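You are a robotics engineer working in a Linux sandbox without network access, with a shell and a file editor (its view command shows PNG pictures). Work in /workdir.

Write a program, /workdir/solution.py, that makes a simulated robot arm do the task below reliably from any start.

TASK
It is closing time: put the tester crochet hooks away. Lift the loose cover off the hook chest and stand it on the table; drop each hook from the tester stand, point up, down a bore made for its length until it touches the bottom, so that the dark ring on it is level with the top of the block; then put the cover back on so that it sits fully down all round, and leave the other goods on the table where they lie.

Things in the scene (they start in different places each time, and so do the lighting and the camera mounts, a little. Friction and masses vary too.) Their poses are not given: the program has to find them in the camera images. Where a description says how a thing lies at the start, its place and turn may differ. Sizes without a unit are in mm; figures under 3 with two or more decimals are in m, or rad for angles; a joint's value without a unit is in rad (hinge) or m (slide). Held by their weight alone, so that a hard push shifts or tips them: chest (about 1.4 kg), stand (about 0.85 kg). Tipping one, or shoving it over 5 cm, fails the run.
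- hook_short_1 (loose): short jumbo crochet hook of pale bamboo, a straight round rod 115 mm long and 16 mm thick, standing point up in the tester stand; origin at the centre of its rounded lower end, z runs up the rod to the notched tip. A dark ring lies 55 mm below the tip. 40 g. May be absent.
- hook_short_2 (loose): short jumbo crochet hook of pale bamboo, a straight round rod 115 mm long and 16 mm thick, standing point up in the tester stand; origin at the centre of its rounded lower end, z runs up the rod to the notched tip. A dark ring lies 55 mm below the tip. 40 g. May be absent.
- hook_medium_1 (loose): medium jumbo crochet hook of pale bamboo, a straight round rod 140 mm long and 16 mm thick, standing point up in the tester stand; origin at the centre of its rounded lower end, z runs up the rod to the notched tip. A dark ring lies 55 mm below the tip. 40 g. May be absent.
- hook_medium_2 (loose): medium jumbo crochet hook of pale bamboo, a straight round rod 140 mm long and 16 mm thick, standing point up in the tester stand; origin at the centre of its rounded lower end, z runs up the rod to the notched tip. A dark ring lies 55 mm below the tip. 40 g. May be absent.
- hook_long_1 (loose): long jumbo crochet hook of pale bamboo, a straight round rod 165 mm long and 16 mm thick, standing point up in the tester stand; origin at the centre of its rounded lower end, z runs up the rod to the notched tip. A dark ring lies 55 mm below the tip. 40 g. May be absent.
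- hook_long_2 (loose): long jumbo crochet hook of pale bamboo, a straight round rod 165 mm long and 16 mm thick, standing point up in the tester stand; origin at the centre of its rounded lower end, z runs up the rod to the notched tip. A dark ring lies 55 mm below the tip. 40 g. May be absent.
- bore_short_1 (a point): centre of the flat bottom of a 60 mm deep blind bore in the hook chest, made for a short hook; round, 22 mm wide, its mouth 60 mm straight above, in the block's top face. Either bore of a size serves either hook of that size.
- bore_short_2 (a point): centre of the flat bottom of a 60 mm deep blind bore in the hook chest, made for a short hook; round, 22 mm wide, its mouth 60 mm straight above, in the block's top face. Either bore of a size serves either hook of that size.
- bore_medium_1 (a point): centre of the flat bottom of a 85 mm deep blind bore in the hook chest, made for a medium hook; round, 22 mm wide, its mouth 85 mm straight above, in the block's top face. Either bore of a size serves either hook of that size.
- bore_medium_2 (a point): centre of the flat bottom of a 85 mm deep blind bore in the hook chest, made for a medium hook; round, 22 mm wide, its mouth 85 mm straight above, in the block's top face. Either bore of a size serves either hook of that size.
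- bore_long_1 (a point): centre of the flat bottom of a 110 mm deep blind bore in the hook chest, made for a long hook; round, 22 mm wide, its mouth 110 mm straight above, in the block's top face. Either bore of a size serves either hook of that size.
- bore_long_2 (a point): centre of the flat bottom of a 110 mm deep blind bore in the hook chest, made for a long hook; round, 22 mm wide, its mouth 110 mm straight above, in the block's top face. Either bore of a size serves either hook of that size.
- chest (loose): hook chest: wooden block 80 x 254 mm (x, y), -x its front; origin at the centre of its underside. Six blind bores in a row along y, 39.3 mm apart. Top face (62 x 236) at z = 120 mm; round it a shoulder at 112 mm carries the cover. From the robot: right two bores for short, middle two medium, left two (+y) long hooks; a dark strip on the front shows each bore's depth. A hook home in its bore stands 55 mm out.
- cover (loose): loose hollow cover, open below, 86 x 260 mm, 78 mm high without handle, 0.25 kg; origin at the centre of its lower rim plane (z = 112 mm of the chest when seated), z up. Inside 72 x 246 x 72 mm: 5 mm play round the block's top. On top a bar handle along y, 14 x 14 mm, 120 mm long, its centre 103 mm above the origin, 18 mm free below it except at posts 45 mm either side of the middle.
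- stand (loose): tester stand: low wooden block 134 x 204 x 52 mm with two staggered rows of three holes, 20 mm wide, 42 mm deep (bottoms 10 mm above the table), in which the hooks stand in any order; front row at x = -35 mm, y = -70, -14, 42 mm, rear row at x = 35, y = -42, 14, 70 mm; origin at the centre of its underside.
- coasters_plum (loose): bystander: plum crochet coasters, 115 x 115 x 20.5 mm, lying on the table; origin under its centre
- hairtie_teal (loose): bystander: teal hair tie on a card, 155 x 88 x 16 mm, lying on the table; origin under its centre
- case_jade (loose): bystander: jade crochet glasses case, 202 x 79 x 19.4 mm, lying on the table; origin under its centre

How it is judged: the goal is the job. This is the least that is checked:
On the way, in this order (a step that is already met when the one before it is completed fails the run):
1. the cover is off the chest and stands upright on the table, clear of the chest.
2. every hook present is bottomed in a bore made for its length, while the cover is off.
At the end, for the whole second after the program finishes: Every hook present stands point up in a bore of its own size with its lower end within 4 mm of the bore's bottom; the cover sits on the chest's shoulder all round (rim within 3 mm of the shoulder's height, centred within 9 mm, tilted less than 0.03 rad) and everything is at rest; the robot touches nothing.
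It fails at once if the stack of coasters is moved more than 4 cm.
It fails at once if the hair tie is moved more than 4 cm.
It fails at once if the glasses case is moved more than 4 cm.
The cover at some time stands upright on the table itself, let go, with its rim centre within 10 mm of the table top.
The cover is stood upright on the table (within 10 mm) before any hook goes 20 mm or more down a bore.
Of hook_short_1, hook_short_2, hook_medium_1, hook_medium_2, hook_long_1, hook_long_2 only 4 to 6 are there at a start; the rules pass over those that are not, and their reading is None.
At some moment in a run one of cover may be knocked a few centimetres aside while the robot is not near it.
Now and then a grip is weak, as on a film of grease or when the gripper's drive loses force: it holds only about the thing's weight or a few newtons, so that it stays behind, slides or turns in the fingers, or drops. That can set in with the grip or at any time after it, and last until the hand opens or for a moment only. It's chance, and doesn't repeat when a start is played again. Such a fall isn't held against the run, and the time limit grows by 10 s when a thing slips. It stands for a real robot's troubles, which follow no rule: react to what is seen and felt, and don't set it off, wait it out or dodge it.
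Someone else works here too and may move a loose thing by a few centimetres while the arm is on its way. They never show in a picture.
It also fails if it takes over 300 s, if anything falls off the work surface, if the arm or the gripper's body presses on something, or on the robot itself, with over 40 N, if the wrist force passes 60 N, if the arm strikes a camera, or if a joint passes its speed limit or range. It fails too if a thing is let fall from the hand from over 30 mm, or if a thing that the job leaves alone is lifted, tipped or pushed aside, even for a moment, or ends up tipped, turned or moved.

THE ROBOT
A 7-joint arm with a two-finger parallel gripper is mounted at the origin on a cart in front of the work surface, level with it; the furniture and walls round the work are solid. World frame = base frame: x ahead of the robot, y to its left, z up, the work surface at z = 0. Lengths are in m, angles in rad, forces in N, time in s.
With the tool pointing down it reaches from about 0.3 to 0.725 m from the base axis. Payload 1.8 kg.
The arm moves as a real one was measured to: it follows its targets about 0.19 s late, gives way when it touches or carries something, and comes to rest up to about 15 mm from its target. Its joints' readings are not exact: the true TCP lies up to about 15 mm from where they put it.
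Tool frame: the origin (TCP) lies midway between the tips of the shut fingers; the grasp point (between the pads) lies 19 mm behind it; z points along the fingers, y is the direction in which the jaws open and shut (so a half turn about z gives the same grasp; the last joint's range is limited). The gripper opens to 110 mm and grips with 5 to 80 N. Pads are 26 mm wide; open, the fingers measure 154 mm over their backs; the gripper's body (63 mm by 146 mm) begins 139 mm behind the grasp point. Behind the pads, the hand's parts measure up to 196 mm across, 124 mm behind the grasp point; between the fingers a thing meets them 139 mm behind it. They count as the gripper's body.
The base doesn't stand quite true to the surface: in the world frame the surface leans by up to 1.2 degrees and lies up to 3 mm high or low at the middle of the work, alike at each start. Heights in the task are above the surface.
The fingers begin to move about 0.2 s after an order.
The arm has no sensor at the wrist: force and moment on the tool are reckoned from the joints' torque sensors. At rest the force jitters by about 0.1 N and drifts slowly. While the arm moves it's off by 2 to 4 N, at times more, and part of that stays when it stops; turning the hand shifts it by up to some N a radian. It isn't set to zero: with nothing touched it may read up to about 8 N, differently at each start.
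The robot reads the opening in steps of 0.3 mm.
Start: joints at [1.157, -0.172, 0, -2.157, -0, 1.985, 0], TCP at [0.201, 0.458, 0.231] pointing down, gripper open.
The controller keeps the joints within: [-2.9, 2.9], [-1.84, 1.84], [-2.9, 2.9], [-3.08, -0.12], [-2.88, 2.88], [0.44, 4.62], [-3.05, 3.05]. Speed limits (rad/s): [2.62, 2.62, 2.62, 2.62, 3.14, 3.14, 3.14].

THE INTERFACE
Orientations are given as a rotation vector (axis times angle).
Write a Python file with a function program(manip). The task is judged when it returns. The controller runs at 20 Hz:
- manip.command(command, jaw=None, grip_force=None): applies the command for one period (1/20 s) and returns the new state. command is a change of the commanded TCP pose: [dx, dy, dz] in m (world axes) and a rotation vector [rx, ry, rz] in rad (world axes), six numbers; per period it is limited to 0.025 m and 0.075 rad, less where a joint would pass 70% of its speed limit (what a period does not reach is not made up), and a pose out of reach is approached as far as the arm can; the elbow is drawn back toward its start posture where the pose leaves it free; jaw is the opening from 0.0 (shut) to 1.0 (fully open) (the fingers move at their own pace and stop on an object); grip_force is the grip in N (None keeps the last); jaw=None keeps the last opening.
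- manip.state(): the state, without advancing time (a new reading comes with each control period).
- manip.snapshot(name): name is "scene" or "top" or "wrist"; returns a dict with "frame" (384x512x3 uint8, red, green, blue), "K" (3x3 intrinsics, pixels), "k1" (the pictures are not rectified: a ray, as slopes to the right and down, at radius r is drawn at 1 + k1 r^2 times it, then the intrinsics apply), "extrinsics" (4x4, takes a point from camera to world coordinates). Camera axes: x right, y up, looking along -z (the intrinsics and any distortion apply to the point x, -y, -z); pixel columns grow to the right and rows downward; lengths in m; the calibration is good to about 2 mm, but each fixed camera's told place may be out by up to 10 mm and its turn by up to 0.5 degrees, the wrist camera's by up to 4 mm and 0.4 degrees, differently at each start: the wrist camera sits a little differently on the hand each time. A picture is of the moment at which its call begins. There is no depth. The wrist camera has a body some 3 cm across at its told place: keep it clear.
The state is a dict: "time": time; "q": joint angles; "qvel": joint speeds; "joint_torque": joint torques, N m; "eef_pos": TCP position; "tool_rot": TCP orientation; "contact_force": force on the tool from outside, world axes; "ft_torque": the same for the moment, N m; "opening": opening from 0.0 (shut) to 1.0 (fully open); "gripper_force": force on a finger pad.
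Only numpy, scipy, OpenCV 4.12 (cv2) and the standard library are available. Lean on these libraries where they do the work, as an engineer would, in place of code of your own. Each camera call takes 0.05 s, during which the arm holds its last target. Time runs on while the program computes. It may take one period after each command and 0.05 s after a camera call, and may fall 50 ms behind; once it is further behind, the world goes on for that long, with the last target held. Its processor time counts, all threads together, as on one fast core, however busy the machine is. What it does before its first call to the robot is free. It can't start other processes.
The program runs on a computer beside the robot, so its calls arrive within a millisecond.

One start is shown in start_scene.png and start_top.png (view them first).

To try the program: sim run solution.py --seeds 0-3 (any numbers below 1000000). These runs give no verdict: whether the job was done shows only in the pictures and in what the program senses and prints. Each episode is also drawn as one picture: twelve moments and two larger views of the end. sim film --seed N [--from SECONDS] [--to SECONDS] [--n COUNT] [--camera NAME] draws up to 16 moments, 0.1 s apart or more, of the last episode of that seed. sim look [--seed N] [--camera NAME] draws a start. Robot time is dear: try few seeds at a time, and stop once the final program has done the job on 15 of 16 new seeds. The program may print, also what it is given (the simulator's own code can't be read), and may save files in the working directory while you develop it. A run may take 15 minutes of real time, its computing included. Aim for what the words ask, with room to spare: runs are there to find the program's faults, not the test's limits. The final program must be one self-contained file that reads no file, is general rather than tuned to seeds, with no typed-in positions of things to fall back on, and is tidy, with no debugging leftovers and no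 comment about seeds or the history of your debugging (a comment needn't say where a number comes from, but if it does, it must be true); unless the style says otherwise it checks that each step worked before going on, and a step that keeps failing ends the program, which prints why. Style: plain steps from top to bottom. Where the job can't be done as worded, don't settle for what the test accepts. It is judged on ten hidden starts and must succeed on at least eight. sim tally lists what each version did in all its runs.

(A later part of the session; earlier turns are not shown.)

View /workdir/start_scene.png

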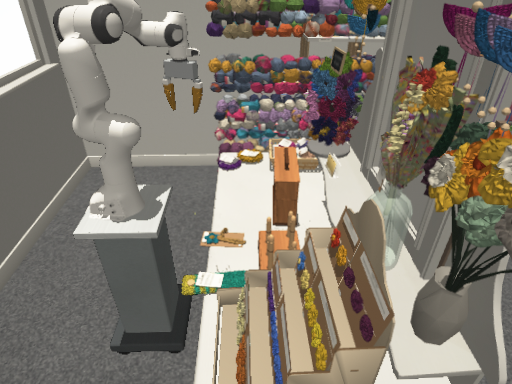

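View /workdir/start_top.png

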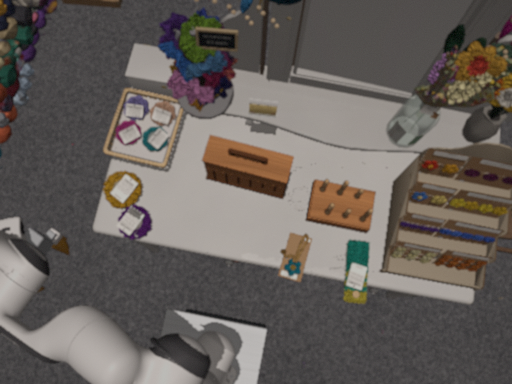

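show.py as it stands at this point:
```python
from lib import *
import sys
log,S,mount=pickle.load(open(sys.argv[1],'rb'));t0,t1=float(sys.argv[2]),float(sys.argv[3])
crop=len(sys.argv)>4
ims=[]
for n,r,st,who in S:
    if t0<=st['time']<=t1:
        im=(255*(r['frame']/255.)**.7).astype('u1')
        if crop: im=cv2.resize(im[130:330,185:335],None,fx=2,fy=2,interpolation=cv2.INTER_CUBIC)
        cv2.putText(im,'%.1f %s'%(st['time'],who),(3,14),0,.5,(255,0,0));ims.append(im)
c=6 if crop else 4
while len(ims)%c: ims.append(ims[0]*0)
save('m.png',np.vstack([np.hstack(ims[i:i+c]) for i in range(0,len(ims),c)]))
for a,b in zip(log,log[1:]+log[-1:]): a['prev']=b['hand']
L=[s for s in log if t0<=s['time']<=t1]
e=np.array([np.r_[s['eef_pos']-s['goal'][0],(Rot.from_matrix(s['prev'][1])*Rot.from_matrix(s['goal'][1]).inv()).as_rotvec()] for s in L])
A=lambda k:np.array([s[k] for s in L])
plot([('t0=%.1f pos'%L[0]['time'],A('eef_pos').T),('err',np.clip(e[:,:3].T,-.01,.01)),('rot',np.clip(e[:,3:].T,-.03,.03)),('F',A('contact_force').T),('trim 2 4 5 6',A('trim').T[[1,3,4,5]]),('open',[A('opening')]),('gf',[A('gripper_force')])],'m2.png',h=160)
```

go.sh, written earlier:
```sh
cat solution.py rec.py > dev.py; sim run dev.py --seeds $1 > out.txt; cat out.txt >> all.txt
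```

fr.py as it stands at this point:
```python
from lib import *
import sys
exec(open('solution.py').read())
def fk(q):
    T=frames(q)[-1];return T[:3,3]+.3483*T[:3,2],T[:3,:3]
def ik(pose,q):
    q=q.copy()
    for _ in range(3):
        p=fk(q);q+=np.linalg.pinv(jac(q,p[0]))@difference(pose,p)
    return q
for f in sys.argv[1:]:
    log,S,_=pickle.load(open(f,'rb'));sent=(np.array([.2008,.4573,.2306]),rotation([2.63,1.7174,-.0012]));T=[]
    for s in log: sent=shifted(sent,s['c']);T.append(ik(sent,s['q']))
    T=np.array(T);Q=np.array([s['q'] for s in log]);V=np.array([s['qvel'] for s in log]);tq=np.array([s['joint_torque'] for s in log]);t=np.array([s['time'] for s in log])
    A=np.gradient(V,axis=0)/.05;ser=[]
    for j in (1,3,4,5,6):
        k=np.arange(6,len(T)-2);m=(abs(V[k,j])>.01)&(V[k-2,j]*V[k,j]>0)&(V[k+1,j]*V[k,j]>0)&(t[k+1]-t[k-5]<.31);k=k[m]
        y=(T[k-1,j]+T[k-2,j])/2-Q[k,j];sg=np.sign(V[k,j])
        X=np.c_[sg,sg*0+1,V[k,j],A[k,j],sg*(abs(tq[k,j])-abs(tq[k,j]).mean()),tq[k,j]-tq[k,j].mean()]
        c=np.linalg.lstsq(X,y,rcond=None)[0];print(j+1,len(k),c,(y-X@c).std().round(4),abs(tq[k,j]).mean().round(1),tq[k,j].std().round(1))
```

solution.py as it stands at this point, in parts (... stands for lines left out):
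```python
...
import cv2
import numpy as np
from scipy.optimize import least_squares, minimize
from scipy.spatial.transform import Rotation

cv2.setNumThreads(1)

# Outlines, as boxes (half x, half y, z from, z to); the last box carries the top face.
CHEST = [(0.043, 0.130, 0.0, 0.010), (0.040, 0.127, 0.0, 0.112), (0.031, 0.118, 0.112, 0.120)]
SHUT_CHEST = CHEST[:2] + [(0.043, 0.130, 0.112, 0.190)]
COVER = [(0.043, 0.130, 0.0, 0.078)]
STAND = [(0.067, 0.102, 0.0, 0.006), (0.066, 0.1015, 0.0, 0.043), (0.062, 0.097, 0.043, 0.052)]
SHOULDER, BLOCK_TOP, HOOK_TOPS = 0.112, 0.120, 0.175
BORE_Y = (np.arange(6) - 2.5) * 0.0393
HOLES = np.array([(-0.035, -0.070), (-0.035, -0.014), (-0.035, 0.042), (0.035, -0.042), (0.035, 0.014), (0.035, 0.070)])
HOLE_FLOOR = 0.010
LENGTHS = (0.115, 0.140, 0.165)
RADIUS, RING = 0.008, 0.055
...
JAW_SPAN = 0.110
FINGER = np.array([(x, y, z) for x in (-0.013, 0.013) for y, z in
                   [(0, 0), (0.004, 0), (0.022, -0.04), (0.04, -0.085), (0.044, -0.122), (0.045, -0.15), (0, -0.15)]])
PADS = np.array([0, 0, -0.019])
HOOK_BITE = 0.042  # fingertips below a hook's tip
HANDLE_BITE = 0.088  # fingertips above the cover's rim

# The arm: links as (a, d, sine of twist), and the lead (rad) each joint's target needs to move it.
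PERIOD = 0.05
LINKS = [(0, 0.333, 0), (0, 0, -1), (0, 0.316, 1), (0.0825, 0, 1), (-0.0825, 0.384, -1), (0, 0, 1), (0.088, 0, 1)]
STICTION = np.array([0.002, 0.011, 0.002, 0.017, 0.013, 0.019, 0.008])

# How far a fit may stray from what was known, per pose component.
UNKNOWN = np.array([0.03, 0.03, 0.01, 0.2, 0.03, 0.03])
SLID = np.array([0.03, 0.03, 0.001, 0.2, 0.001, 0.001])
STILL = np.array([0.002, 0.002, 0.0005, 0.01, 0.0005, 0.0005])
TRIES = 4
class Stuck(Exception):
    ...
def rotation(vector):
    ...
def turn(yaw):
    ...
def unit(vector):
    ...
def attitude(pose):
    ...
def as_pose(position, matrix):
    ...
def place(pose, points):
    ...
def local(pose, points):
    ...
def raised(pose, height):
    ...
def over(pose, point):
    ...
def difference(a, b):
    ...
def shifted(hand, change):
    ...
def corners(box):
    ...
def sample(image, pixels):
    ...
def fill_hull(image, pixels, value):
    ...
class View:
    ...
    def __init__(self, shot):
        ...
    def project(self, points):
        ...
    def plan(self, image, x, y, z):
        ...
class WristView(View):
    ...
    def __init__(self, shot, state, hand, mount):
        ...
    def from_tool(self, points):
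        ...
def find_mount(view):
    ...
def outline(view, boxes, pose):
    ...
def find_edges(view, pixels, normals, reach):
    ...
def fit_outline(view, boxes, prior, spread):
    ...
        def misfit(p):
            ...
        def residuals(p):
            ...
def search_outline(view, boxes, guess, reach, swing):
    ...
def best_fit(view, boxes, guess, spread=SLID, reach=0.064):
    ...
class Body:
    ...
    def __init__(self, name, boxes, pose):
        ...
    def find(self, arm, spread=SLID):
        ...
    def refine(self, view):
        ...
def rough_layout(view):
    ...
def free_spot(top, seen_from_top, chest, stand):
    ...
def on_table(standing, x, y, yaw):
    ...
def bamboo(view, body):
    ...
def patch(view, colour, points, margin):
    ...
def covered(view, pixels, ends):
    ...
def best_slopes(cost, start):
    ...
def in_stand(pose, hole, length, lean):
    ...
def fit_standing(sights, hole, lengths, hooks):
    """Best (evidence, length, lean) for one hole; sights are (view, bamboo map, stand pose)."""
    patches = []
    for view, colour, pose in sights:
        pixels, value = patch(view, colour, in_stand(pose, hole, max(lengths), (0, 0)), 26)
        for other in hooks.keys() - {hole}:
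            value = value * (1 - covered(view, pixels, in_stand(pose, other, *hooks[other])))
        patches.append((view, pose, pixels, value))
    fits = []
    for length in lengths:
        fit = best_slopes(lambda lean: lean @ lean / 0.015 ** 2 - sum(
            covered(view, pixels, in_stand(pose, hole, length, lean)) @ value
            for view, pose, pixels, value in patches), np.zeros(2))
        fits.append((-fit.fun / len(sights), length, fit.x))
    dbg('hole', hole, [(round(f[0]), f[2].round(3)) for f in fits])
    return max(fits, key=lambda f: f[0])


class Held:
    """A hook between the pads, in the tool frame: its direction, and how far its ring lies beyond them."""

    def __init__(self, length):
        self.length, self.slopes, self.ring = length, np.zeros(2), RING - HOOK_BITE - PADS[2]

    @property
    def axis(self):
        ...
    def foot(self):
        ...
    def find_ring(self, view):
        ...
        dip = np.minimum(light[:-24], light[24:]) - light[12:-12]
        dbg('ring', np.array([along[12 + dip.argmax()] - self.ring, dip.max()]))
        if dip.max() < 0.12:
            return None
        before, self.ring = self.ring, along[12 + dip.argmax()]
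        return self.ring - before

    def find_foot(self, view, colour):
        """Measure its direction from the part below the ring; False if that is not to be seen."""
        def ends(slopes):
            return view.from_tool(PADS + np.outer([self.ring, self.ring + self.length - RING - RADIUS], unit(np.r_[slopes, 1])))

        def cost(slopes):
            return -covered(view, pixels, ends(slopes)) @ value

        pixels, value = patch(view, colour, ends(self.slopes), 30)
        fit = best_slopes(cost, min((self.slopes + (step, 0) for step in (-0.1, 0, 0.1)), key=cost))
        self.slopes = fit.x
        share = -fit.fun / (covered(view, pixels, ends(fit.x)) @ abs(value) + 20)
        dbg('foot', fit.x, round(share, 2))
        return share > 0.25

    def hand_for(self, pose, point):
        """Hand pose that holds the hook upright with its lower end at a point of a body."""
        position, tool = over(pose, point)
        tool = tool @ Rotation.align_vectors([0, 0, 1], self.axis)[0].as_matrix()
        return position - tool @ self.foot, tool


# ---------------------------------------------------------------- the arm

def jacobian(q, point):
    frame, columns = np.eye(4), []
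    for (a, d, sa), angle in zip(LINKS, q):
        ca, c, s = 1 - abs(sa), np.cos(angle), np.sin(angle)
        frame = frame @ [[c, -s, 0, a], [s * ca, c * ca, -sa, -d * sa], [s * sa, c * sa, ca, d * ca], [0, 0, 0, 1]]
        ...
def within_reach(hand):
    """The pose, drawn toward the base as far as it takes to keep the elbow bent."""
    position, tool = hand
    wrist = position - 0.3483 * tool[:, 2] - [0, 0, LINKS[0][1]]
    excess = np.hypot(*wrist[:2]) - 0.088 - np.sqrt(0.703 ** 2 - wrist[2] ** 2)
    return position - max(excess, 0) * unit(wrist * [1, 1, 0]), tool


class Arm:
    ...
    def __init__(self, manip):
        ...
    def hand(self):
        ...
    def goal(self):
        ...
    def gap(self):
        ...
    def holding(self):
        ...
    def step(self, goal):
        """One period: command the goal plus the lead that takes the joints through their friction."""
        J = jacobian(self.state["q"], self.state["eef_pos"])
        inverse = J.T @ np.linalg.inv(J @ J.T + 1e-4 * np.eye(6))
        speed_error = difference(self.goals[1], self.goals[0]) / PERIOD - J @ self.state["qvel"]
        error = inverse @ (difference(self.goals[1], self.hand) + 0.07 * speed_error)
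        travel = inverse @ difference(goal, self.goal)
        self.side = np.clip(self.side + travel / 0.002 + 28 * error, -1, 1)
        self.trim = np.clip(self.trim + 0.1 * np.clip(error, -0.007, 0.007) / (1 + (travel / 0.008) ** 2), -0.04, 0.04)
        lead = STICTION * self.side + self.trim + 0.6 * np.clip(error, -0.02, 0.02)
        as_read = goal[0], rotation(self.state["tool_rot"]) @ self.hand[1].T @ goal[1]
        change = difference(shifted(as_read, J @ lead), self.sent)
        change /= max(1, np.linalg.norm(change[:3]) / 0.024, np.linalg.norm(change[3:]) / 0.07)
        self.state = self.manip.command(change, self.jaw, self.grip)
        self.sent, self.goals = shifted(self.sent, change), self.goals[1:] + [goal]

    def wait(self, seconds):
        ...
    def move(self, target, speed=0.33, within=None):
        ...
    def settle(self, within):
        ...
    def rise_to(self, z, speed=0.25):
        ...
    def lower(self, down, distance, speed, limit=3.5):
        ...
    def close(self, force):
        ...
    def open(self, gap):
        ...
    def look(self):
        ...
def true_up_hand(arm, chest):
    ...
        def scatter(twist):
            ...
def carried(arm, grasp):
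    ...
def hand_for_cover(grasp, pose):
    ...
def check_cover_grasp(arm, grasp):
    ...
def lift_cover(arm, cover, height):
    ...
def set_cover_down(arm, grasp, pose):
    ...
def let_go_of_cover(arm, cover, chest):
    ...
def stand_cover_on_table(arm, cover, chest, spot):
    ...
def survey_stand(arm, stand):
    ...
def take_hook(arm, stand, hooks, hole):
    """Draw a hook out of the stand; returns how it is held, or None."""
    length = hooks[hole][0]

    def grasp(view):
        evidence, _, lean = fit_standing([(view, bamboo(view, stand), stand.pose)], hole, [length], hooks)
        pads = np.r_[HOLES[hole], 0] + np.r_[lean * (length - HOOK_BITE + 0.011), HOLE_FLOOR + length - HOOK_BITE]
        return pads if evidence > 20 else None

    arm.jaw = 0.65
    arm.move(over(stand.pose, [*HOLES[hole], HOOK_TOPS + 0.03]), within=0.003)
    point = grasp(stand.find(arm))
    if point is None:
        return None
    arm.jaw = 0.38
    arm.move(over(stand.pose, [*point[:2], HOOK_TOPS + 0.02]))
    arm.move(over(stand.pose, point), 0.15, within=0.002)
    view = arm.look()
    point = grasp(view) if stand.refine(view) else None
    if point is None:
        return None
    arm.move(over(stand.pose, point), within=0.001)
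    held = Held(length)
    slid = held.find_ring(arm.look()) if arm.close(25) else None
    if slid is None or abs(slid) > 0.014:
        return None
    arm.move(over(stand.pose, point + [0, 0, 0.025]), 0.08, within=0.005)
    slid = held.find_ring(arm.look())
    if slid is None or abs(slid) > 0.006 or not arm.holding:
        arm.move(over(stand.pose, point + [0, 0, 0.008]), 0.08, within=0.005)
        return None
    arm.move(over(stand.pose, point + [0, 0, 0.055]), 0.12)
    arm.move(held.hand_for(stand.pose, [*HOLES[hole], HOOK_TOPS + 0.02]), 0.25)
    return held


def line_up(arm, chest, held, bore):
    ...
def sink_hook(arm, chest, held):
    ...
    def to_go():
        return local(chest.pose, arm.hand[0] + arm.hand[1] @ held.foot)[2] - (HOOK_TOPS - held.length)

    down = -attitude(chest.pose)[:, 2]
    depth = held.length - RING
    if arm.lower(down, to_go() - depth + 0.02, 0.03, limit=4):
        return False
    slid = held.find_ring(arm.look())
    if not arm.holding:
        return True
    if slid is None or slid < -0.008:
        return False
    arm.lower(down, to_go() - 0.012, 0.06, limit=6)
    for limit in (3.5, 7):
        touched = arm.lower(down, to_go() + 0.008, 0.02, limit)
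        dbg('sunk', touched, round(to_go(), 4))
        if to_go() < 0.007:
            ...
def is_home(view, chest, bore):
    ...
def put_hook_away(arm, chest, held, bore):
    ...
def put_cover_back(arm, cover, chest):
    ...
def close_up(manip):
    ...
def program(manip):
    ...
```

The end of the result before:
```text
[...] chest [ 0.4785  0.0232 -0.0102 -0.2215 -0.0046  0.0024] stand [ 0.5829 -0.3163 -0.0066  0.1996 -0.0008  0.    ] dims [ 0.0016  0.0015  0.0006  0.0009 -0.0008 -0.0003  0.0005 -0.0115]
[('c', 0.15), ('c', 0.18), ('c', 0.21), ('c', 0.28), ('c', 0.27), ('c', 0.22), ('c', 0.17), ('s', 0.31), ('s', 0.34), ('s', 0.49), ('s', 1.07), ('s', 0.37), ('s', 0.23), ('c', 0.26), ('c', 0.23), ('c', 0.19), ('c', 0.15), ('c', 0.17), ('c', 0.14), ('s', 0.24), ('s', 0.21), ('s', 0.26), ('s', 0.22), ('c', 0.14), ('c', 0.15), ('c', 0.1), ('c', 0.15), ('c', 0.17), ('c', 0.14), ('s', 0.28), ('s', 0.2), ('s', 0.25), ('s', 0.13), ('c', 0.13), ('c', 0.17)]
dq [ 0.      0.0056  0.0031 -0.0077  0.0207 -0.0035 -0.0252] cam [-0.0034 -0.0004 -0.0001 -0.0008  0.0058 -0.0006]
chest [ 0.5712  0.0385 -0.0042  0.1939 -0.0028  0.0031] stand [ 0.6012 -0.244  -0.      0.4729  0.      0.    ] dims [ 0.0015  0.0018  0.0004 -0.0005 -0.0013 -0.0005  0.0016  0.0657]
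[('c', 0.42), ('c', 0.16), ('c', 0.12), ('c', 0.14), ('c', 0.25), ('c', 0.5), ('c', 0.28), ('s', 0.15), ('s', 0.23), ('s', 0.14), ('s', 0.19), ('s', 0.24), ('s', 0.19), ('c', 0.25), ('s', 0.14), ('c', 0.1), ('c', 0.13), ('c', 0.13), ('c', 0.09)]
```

```bash
cd /workdir; cat > fr2.py <<'E'
exec(open('fr.py').read().split('for f in sys')[0])
ims=[np.full((500,600,3),255,'u1') for _ in range(6)];A=[]
for f,col in zip(sys.argv[1:],[(255,0,0),(0,0,255),(0,150,0),(0,0,0)]):
    log,S,_=pickle.load(open(f,'rb'));sent=(np.array([.2008,.4573,.2306]),rotation([2.63,1.7174,-.0012]));T=[]
    for s in log: sent=shifted(sent,s['c']);T.append(ik(sent,s['q']))
    T=np.array(T);Q=np.array([s['q'] for s in log]);V=np.array([s['qvel'] for s in log]);t=np.array([s['time'] for s in log])
    for im,j in zip(ims,(0,1,3,4,5,6)):
        im[250]=150;im[:,300]=150;im[[50,150,350,450]]=220;im[:,[100,200,400,500]]=220;cv2.putText(im,'j%d x:0.1rad/s y:0.02'%(j+1),(5,15),0,.5,(0,0,0))
        for k in range(6,len(T)-2):
            if t[k+1]-t[k-5]<.31 and abs(V[k+1,j]-V[k-1,j])<.03: cv2.circle(im,(int(300+V[k,j]*1000),int(250-((T[k-1,j]+T[k-2,j])/2-Q[k,j])*5000)),1,col,-1)
    A.append((t,T,Q,V))
save('m.png',np.vstack([np.hstack(ims[:3]),np.hstack(ims[3:])]))
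t,T,Q,V=A[0];m=(t>12)&(t<28)
plot([(f'j{j+1}',[np.clip((np.roll(T,2,0)-Q)[m,j],-.1,.1),np.clip(V[m,j]*.13,-.1,.1),np.clip((np.roll(T,2,0)-Q-.13*V)[m,j],-.1,.1)]) for j in (1,3,5)],'m2.png',h=300)
E
python3 fr2.py d/run_217733984.pkl d/run_217241806.pkl
```

View /workdir/m.png

View /workdir/m2.png

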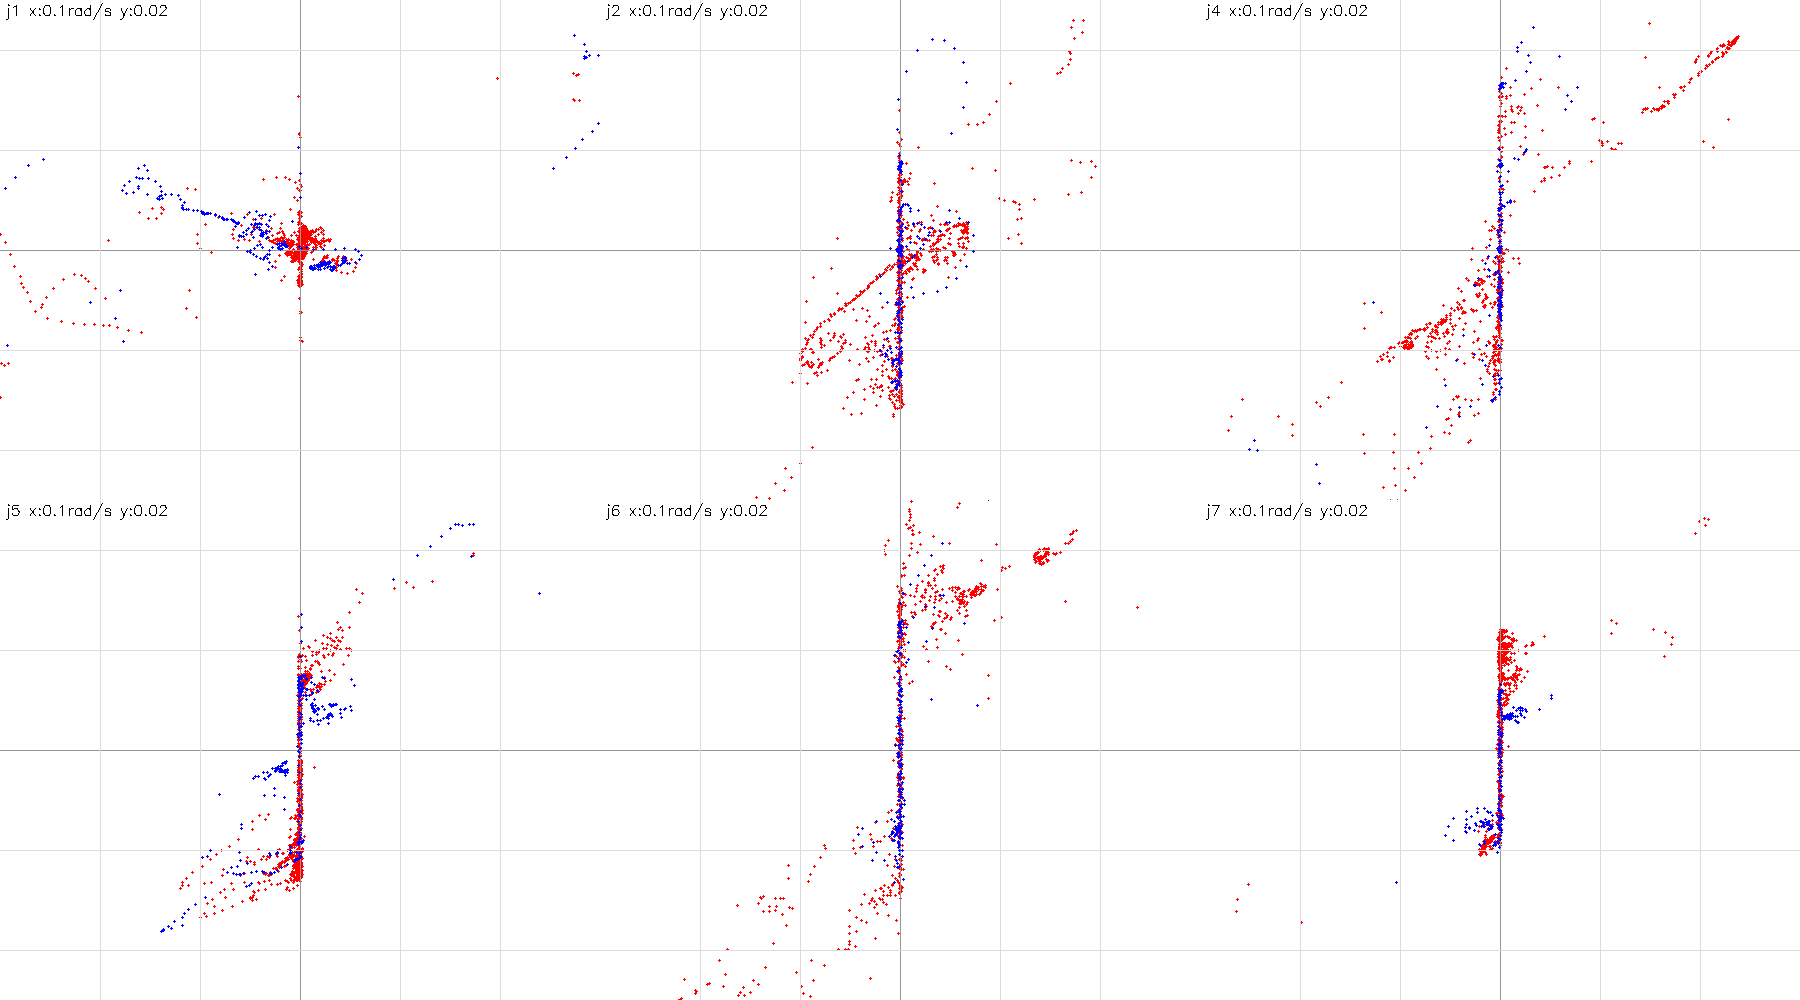

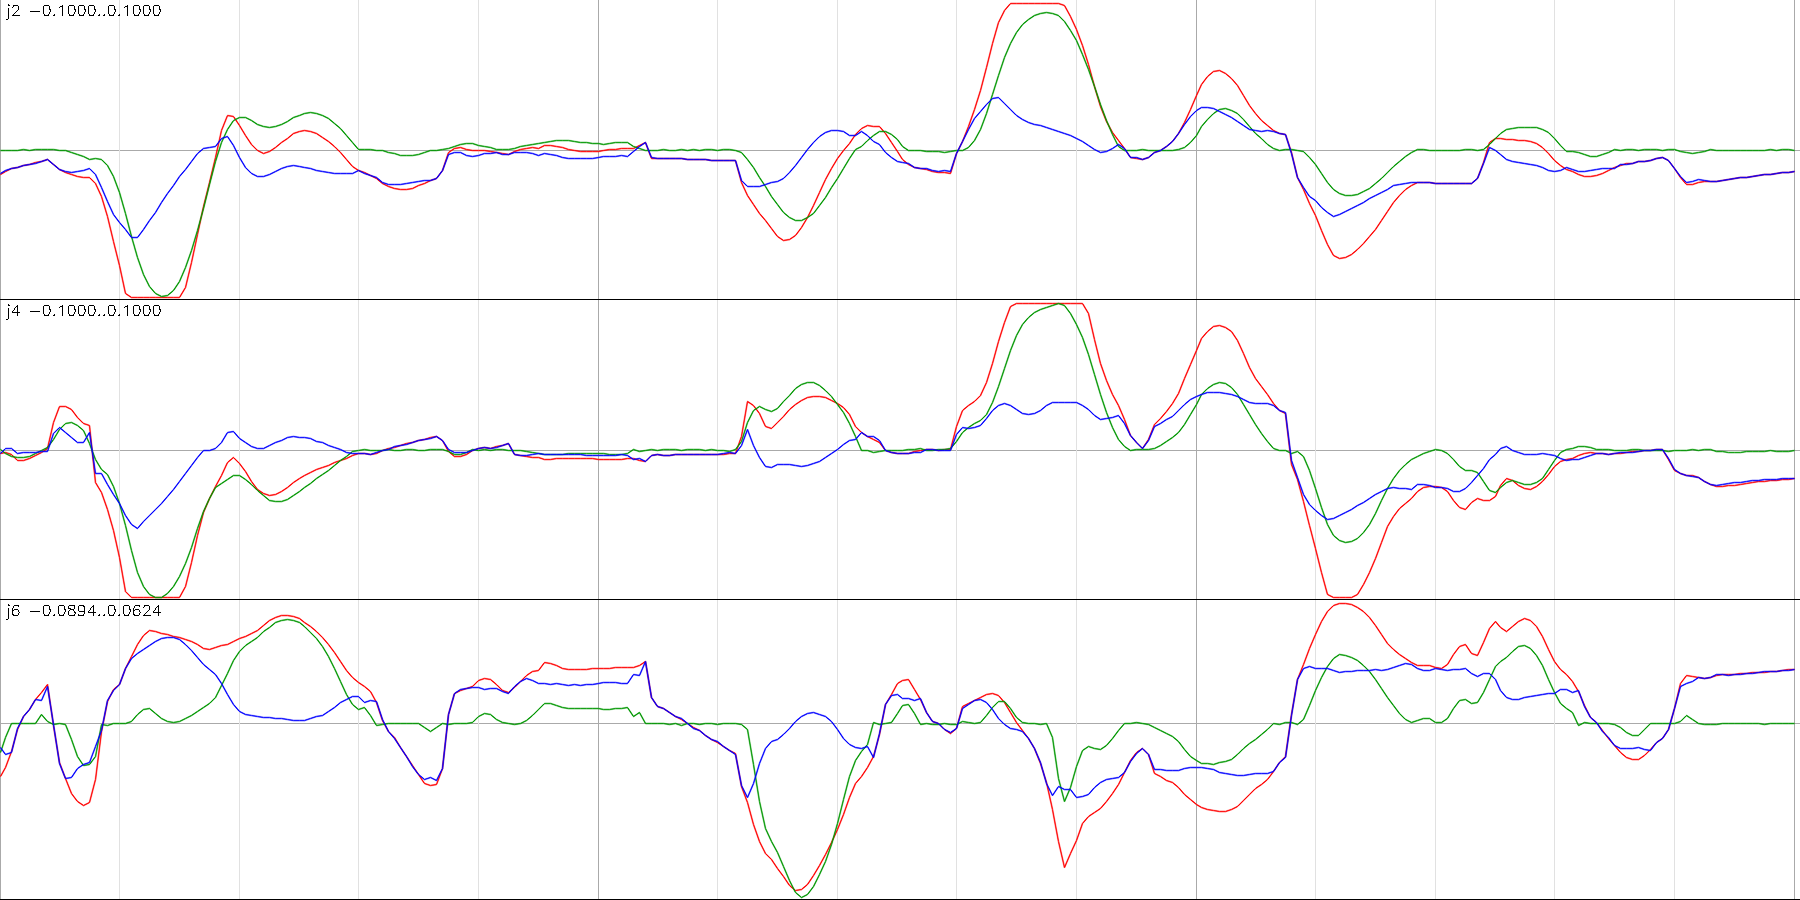

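```bash
cd /workdir; cat > fr3.py <<'E'
exec(open('fr.py').read().split('for f in sys')[0])
A=[]
for f in sys.argv[1:]:
    log,S,_=pickle.load(open(f,'rb'));sent=(np.array([.2008,.4573,.2306]),rotation([2.63,1.7174,-.0012]));T=[]
    for s in log: sent=shifted(sent,s['c']);T.append(ik(sent,s['q']))
    T=np.array(T);Q=np.array([s['q'] for s in log]);V=np.array([s['qvel'] for s in log]);t=np.array([s['time'] for s in log]);op=np.array([s['opening'] for s in log]);Fz=np.array([s['contact_force'][2] for s in log])
    k=np.arange(6,len(T)-2);k=k[(t[k+1]-t[k-5]<.31)&(op[k]>.11)&(Fz[k]<1.5)]
    A.append((np.stack([T[k-i] for i in range(4)]),Q[k],V[k],(V[k+1]-V[k-1])/.1,(abs(V[k])>.015)&(V[k-1]*V[k]>0)&(V[k+1]*V[k]>0)))
T=np.concatenate([a[0] for a in A],1);Q,V,Ac,M=[np.concatenate([a[i] for a in A]) for i in(1,2,3,4)]
F=[frames(q)[-1] for q in Q];Kq0=np.array([40,30,50,25,35,25,10.]);Dq0=np.array([4,6,5,5,3,2,1.])
for off in (.107,.25,.3483):
  J=np.array([jac(q,f[:3,3]+off*f[:3,2]) for q,f in zip(Q,F)]);JP=np.einsum('nki,nkj->nij',J[:,:3],J[:,:3]);JR=np.einsum('nki,nkj->nij',J[:,3:],J[:,3:])
  Jw=np.array([jac(q,f[:3,3]) for q,f in zip(Q,F)]);JW=np.einsum('nki,nkj->nij',Jw[:,:3],Jw[:,:3])
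  mv=lambda A,v:np.einsum('nij,nj->ni',A,v)
  def res(x):
    kx,kr,dx,dr,m,dl,dq=x[:7];f=x[7:14];c=x[14:21];w=np.maximum(1-abs(np.arange(4)-dl),0);E=np.tensordot(w,T,1)-Q
    K=kx*JP+kr*JR+np.diag(Kq0);D=dx*JP+dr*JR+np.diag(Dq0*dq)
    r=(mv(K,E)-mv(D,V)-m*mv(JW,Ac)-f*np.sign(V)-c)/np.sqrt(np.einsum('nii->ni',K))
    return r*M
  r=least_squares(lambda x:res(x)[:,[1,3,4,5,6,0,2]].ravel(),np.r_[400,15,37,2,5,1.2,1,np.ones(7)*.5,np.zeros(7)],loss='soft_l1',f_scale=.02,x_scale='jac');x=r.x
  K=x[0]*JP+x[1]*JR+np.diag(Kq0)
  print(off,r.cost.round(3),x[:7],'\n f',x[7:14],'\n c',x[14:],'\n rms rad',np.sqrt((res(x)**2/np.einsum('nii->ni',K)).sum(0)/M.sum(0)))
E
python3 fr3.py d/run_217733984.pkl d/run_217241806.pkl
```

```text
0.107 1.457 [405.5731  13.0111  37.4703   1.485    4.6334   1.7006   0.9989] 
 f [-0.1276  1.0358 -0.3583  0.6595  0.7729  0.7371  0.2861] 
 c [ 0.0733 -1.3331 -0.431   0.8284 -0.0843  0.1603 -0.0429] 
 rms rad [0.0031 0.0031 0.0038 0.002  0.0066 0.0036 0.0019]
0.25 1.682 [217.3635  13.5567  17.3625   1.4444   2.838    1.7548   0.9812] 
 f [-0.23    0.5361 -0.2745  0.4139  0.8468  0.8655  0.2936] 
 c [ 0.0785 -0.8677 -0.4409  0.5728 -0.1457  0.1442 -0.045 ] 
 rms rad [0.0041 0.0034 0.0052 0.0033 0.0059 0.0033 0.0019]
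0.3483 1.919 [143.0972  11.0572  10.3259   1.1415   2.1195   1.7874   0.9707] 
 f [-0.2587  0.3544 -0.2568  0.2968  0.8534  0.9129  0.2644] 
 c [ 0.0911 -0.6883 -0.4253  0.4538 -0.161   0.1313 -0.0413] 
 rms rad [0.005  0.0042 0.0063 0.0045 0.0057 0.0032 0.0022]
```

```bash
cd /workdir; python3 - <<'E'
s=open('solution.py').read()
def rep(a,b):
    global s
    assert s.count(a)==1,a
    s=s.replace(a,b)
rep('(0.043, 0.130, 0.0, 0.010)','(0.0446, 0.1316, 0.0, 0.010)')
rep('[(0.067, 0.102, 0.0, 0.006), (0.066, 0.1015, 0.0, 0.043), (0.062, 0.097, 0.043, 0.052)]','[(0.0675, 0.1022, 0.0, 0.006), (0.065, 0.101, 0.0, 0.044), (0.062, 0.097, 0.044, 0.052)]')
rep("# The arm: links as (a, d, sine of twist), and the lead (rad) each joint's target needs to move it.","# The arm: links as (a, d, sine of twist), and a model of how it follows its targets.")
rep('STICTION = np.array([0.002, 0.011, 0.002, 0.017, 0.013, 0.019, 0.008])','''FLANGE = 0.2413  # behind the TCP
JOINT_STIFFNESS, FLANGE_STIFFNESS = np.diag([40, 30, 50, 25, 35, 25, 10]), np.diag([400] * 3 + [14] * 3)
JOINT_DAMPING, FLANGE_DAMPING = np.diag([4, 6, 5, 5, 3, 2, 1]), np.diag([37] * 3 + [1.7] * 3)
FRICTION = np.array([0.4, 0.9, 0.4, 0.6, 0.6, 0.65, 0.24])''')
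rep('''        self.trim = np.clip(self.trim + 0.1 * np.clip(error, -0.007, 0.007) / (1 + (travel / 0.008) ** 2), -0.04, 0.04)
        lead = STICTION * self.side + self.trim + 0.6 * np.clip(error, -0.02, 0.02)
''','''        calm = 1 / (1 + (abs(travel).max() / 0.012) ** 2)
        self.trim = np.clip(self.trim + 0.1 * calm * np.clip(error, -0.007, 0.007), -0.04, 0.04)
        flange = jacobian(self.state["q"], self.hand[0] - FLANGE * self.hand[1][:, 2])
        stiffness = JOINT_STIFFNESS + flange.T @ FLANGE_STIFFNESS @ flange
        damping = JOINT_DAMPING + flange.T @ FLANGE_DAMPING @ flange
        drag = FRICTION * self.side + (damping - 0.12 * stiffness) @ travel / PERIOD
        lead = np.linalg.solve(stiffness, drag) + self.trim + 0.6 * np.clip(error, -0.02, 0.02)
''')
rep('position - 0.3483 * tool','position - (FLANGE + 0.107) * tool')
rep('''RING - HOOK_BITE - PADS[2]
''','''RING - HOOK_BITE - PADS[2]
        self.pinch = PADS.copy()
''')
a=s.index('class Held');b=s.index('# ---------------------------------------------------------------- the arm')
s=s[:a]+s[a:b].replace('PADS + ','self.pinch + ')+s[b:]
rep('''    def find_foot(''','''    def centre(self, view):
        """Measure its place across the pads, while its height is still known; False if it is off."""
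        slid = self.find_ring(view)
        if slid is None or abs(slid) > 0.016:
            return False
        sight = view.tool.T @ (view.from_tool(self.pinch + [RADIUS, 0, self.ring]) - view.eye)
        self.pinch[0] -= slid * sight[0] / sight[2]
        self.ring -= slid
        return True

    def find_foot(''')
rep('''    slid = held.find_ring(arm.look()) if arm.close(25) else None
    if slid is None or abs(slid) > 0.014:
''','''    if not (arm.close(25) and held.centre(arm.look())):
''')
rep('if to_go() < 0.007:','if to_go() < 0.010:')
rep("    dbg('hole', hole, [(round(f[0]), f[2].round(3)) for f in fits])","    dbg('hole', hole, [round(f[0]) for f in fits], max(fits, key=lambda f: f[0])[2])")
open('solution.py','w').write(s)
E
sh go.sh 1; cat out.txt;  python3 show.py $(grep -o 'd/run.*pkl' out.txt) 0 60
```

View /workdir/m2.png

```text
seed 1: ran (87.18 s, 1.72 s of it while the program computed)
  peaks (forces smoothed over 0.04 s; joint_speed as a share of its limit): {'wrist_N': 5.21, 'joint_speed': 0.38}; upsets: ['cover knocked at 42.6 s']
  printed:
    4.0 chest [ 0.5779  0.0254  0.0073  0.1695 -0.0168 -0.0011] 0.85
    5.3 chest [ 0.5805  0.0246  0.0034  0.1687 -0.032  -0.0121] 0.91
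    7.0 chest [ 0.5801  0.0267  0.003   0.1712 -0.0296 -0.0106] 0.85
    7.0 twist [0.03   0.     0.0039] [-0.1402 -0.1934  0.9671 -0.0736  0.1036  0.4484  0.2139  0.0898 -1.4155  1.5012  0.0001  0.195 ]
    7.0 spot [0.0414 0.048  0.432  0.04   0.1   ]
    8.0 cover [ 0.5786  0.0343  0.1153  0.1747  0.0038 -0.008 ] 0.82
    9.6 cover refine [-0.0004  0.0003 -0.0002  0.0028 -0.     -0.    ] 0.9
    11.7 grasp [-0.0003  0.0001 -0.0003  0.0011 -0.0006  0.0007] 0.98 0.0114
    15.0 grasp [-0.0001  0.0001 -0.0001  0.0002  0.0006  0.0007] 1.01 0.0114
    16.9 touch [-1.2953  0.3017  7.1897] [-0.001 -0.    -0.004]
    17.0 cover down [ 0.002 -0.    -0.001]
    19.4 let go [ 0.4347  0.0391  0.0029  0.0916  0.0073 -0.0077] 0.98 [-0.1419  0.0293  0.0005]
    21.1 stand [ 0.6068 -0.2526  0.0076  0.4548  0.0038 -0.0081] 0.89
    22.4 stand [ 0.607  -0.2543  0.0086  0.4561  0.0037 -0.0083] 0.8
    22.4 hole 0 [275, 187, 49] [-0.0066  0.0234]
    22.4 hole 1 [265, 185, 81] [-0.0059  0.0238]
    22.4 hole 2 [270, 359, 433] [-0.0042  0.0163]
    22.4 hole 3 [333, 431, 512] [-0.0078  0.0206]
    22.4 hole 4 [328, 405, 292] [-0.0125  0.0157]
    22.4 hole 5 [277, 333, 190] [-0.01    0.0161]
    22.4 hole 0 [275, 187, 49] [-0.0066  0.0234]
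    22.4 hole 1 [265, 185, 81] [-0.0059  0.0238]
    22.4 hole 2 [270, 359, 433] [-0.0042  0.0163]
    22.4 hole 3 [333, 431, 512] [-0.0078  0.0206]
    22.4 hole 4 [328, 405, 292] [-0.0125  0.0157]
    22.4 hole 5 [277, 333, 190] [-0.01    0.0161]
    22.4 {0: (0.115, array([-0.0066,  0.0234])), 1: (0.115, array([-0.0059,  0.0238])), 2: (0.165, array([-0.0042,  0.0163])), 3: (0.165, array([-0.0078,  0.0206])), 4: (0.14, array([-0.0125,  0.0157])), 5: (0.14, array([-0.01  ,  0.0161]))}
    24.0 stand [ 0.6065 -0.2528  0.0088  0.4535  0.0037 -0.0082] 0.96
    24.0 hole 2 [532] [-0.0048  0.0132]
    25.9 stand refine [-0.0003  0.0006 -0.0001  0.0053 -0.      0.    ] 0.92
    25.9 hole 2 [938] [-0.0045  0.0291]
    27.3 ring [-0.0055  0.5018]
    28.1 ring [0.     0.5079]
    30.8 chest [ 0.5816  0.0329  0.0041  0.17    0.0039 -0.0079] 0.93
    30.8 ring [-0.0005  0.4687]
    33.3 chest refine [-0.002   0.0022  0.      0.0035  0.     -0.    ] 0.96
    33.3 ring [0.     0.4732]
    33.3 foot [ 0.0073 -0.0027] 0.82
    33.3 miss [ 0.0019 -0.002   0.0164] [-0.0011  0.0057]
    34.4 chest refine [-0.0002  0.0003  0.     -0.0005  0.     -0.    ] 0.93
    34.4 ring [-0.0005  0.5046]
    34.4 foot [ 0.0063 -0.0019] 0.85
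    34.4 miss [ 0.0011 -0.0001  0.0128] [ 0.0016 -0.0001]
    35.8 ring [0.0005 0.4833]
    38.5 touch [-0.3304 -1.3459  4.4394] [-0.0008 -0.     -0.0037]
    38.6 sunk True -0.0012
    40.5 chest refine [-0.      0.0001 -0.      0.004   0.      0.    ] 0.86
    40.5 home 4 0.94
    42.6 stand [ 0.6067 -0.2521  0.0092  0.4529  0.0038 -0.0084] 1.01
    42.6 hole 3 [532] [-0.0029  0.0267]
    44.3 stand refine [-0.0005  0.0005 -0.0007  0.0013 -0.     -0.    ] 0.95
    44.3 hole 3 [1063] [-0.0025  0.0306]
    45.8 ring [-0.004   0.5031]
    46.6 ring [0.002  0.4883]
    49.3 chest [ 0.5815  0.033   0.0046  0.1709  0.0039 -0.008 ] 0.91
    49.3 ring [0.    0.452]
    51.5 chest refine [-0.0025  0.0021 -0.      0.0011  0.     -0.    ] 0.92
    51.5 ring [0.     0.4278]
    51.5 foot [ 0.0971 -0.0182] 0.81
    51.5 miss [0.0003 0.0105 0.0157] [-0.0142  0.0966]
    52.8 chest refine [ 0.0007  0.0006  0.0001 -0.0026  0.     -0.    ] 0.85
    52.8 ring [-0.007   0.4226]
    52.8 foot [ 0.1955 -0.028 ] 0.72
    52.8 miss [-0.0017  0.0133  0.0199] [-0.0083  0.0959]
    54.4 chest refine [ 0.0018 -0.0045  0.0001  0.0002  0.      0.    ] 0.87
    54.4 ring [-0.0035  0.4711]
    54.4 foot [ 0.3045 -0.0485] 0.72
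    54.4 miss [-0.0025  0.0188  0.016 ] [-0.0169  0.1026]
    56.3 chest refine [ 0.0007 -0.0002  0.0001  0.0067  0.     -0.    ] 0.86
    56.3 ring [-0.0025  0.3699]
    56.3 foot [ 0.1706 -0.088 ] 0.93
    56.3 miss [-0.0033 -0.0163  0.0159] [-0.0371 -0.1262]
    60.3 chest [ 0.5828  0.0349  0.0059  0.1778  0.0038 -0.0076] 0.84
    60.3 ring [0.004  0.2554]
    62.8 chest refine [-0.0024 -0.002   0.0001 -0.0015  0.     -0.    ] 0.6
    62.8 ring [0.    0.268]
    62.8 foot [ 0.3028 -0.1264] 0.46
    62.8 miss [-0.0007  0.0182  0.0175] [-0.0311  0.1244]
    64.6 chest refine [ 0.0008 -0.0005  0.0001 -0.0094 -0.     -0.    ] 0.69
    64.6 ring [-0.004   0.2405]
    64.6 foot [ 0.157  -0.1533] 0.83
    64.6 miss [-0.0054 -0.0172  0.0181] [-0.0259 -0.1372]
    66.2 chest refine [-0.0008  0.0005 -0.0001  0.0044 -0.     -0.    ] 0.55
    66.2 ring [0.003  0.1523]
    66.2 foot [ 0.2904 -0.168 ] 0.19
    68.7 chest [ 0.5849  0.0364  0.0053  0.178   0.0039 -0.0081] 0.96
    68.7 ring [-0.002   0.2058]
    71.2 chest refine [-0.0019 -0.0028 -0.0001  0.0024  0.     -0.    ] 0.69
    71.2 ring [0.    0.194]
    71.2 foot [ 0.0258 -0.0104] 0.78
    71.2 miss [ 0.0236 -0.0306  0.0222] [ 0.1527 -0.2505]
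    73.4 chest refine [-0.0037  0.0019 -0.      0.0017  0.     -0.    ] 0.86
    73.4 ring [0.0105 0.4773]
    73.4 foot [ 0.3018 -0.0521] 0.69
    73.4 miss [-0.0025  0.0359  0.0074] [-0.0397  0.2649]
    75.4 chest refine [ 0.0011 -0.0057  0.0001  0.0089  0.     -0.    ] 0.88
    75.4 ring [-0.011   0.3237]
    75.4 foot [ 0.1705 -0.08  ] 0.94
    75.4 miss [-0.0028 -0.0119  0.0247] [-0.028  -0.1244]
    76.9 chest refine [-0.0017  0.0002  0.0001 -0.001   0.     -0.    ] 0.73
    76.9 ring [0.0035 0.3198]
    76.9 foot [ 0.3057 -0.0991] 0.67
    76.9 miss [-0.0009  0.0174  0.01  ] [-0.0171  0.1271]
    80.8 chest [ 0.5827  0.0341  0.0063  0.1945  0.0039 -0.0082] 0.87
    80.8 ring [-0.004   0.3103]
    83.3 chest refine [-0.0024 -0.0033  0.0002  0.0018  0.     -0.    ] 0.84
    83.3 ring [0.     0.3275]
    83.3 foot [ 0.1335 -0.1722] 0.63
    83.3 miss [-0.005  -0.018   0.0182] [-0.0695 -0.1602]
    85.0 chest refine [ 0.0017  0.0023 -0.      0.0027 -0.     -0.    ] 0.53
    85.0 ring [0.004  0.1079]
    stopped: a hook will not go down its bore
    saved d/run_218142570.pkl
seed 1 drawn, picture: /workdir/pics/film_18_1.png
1 run
```

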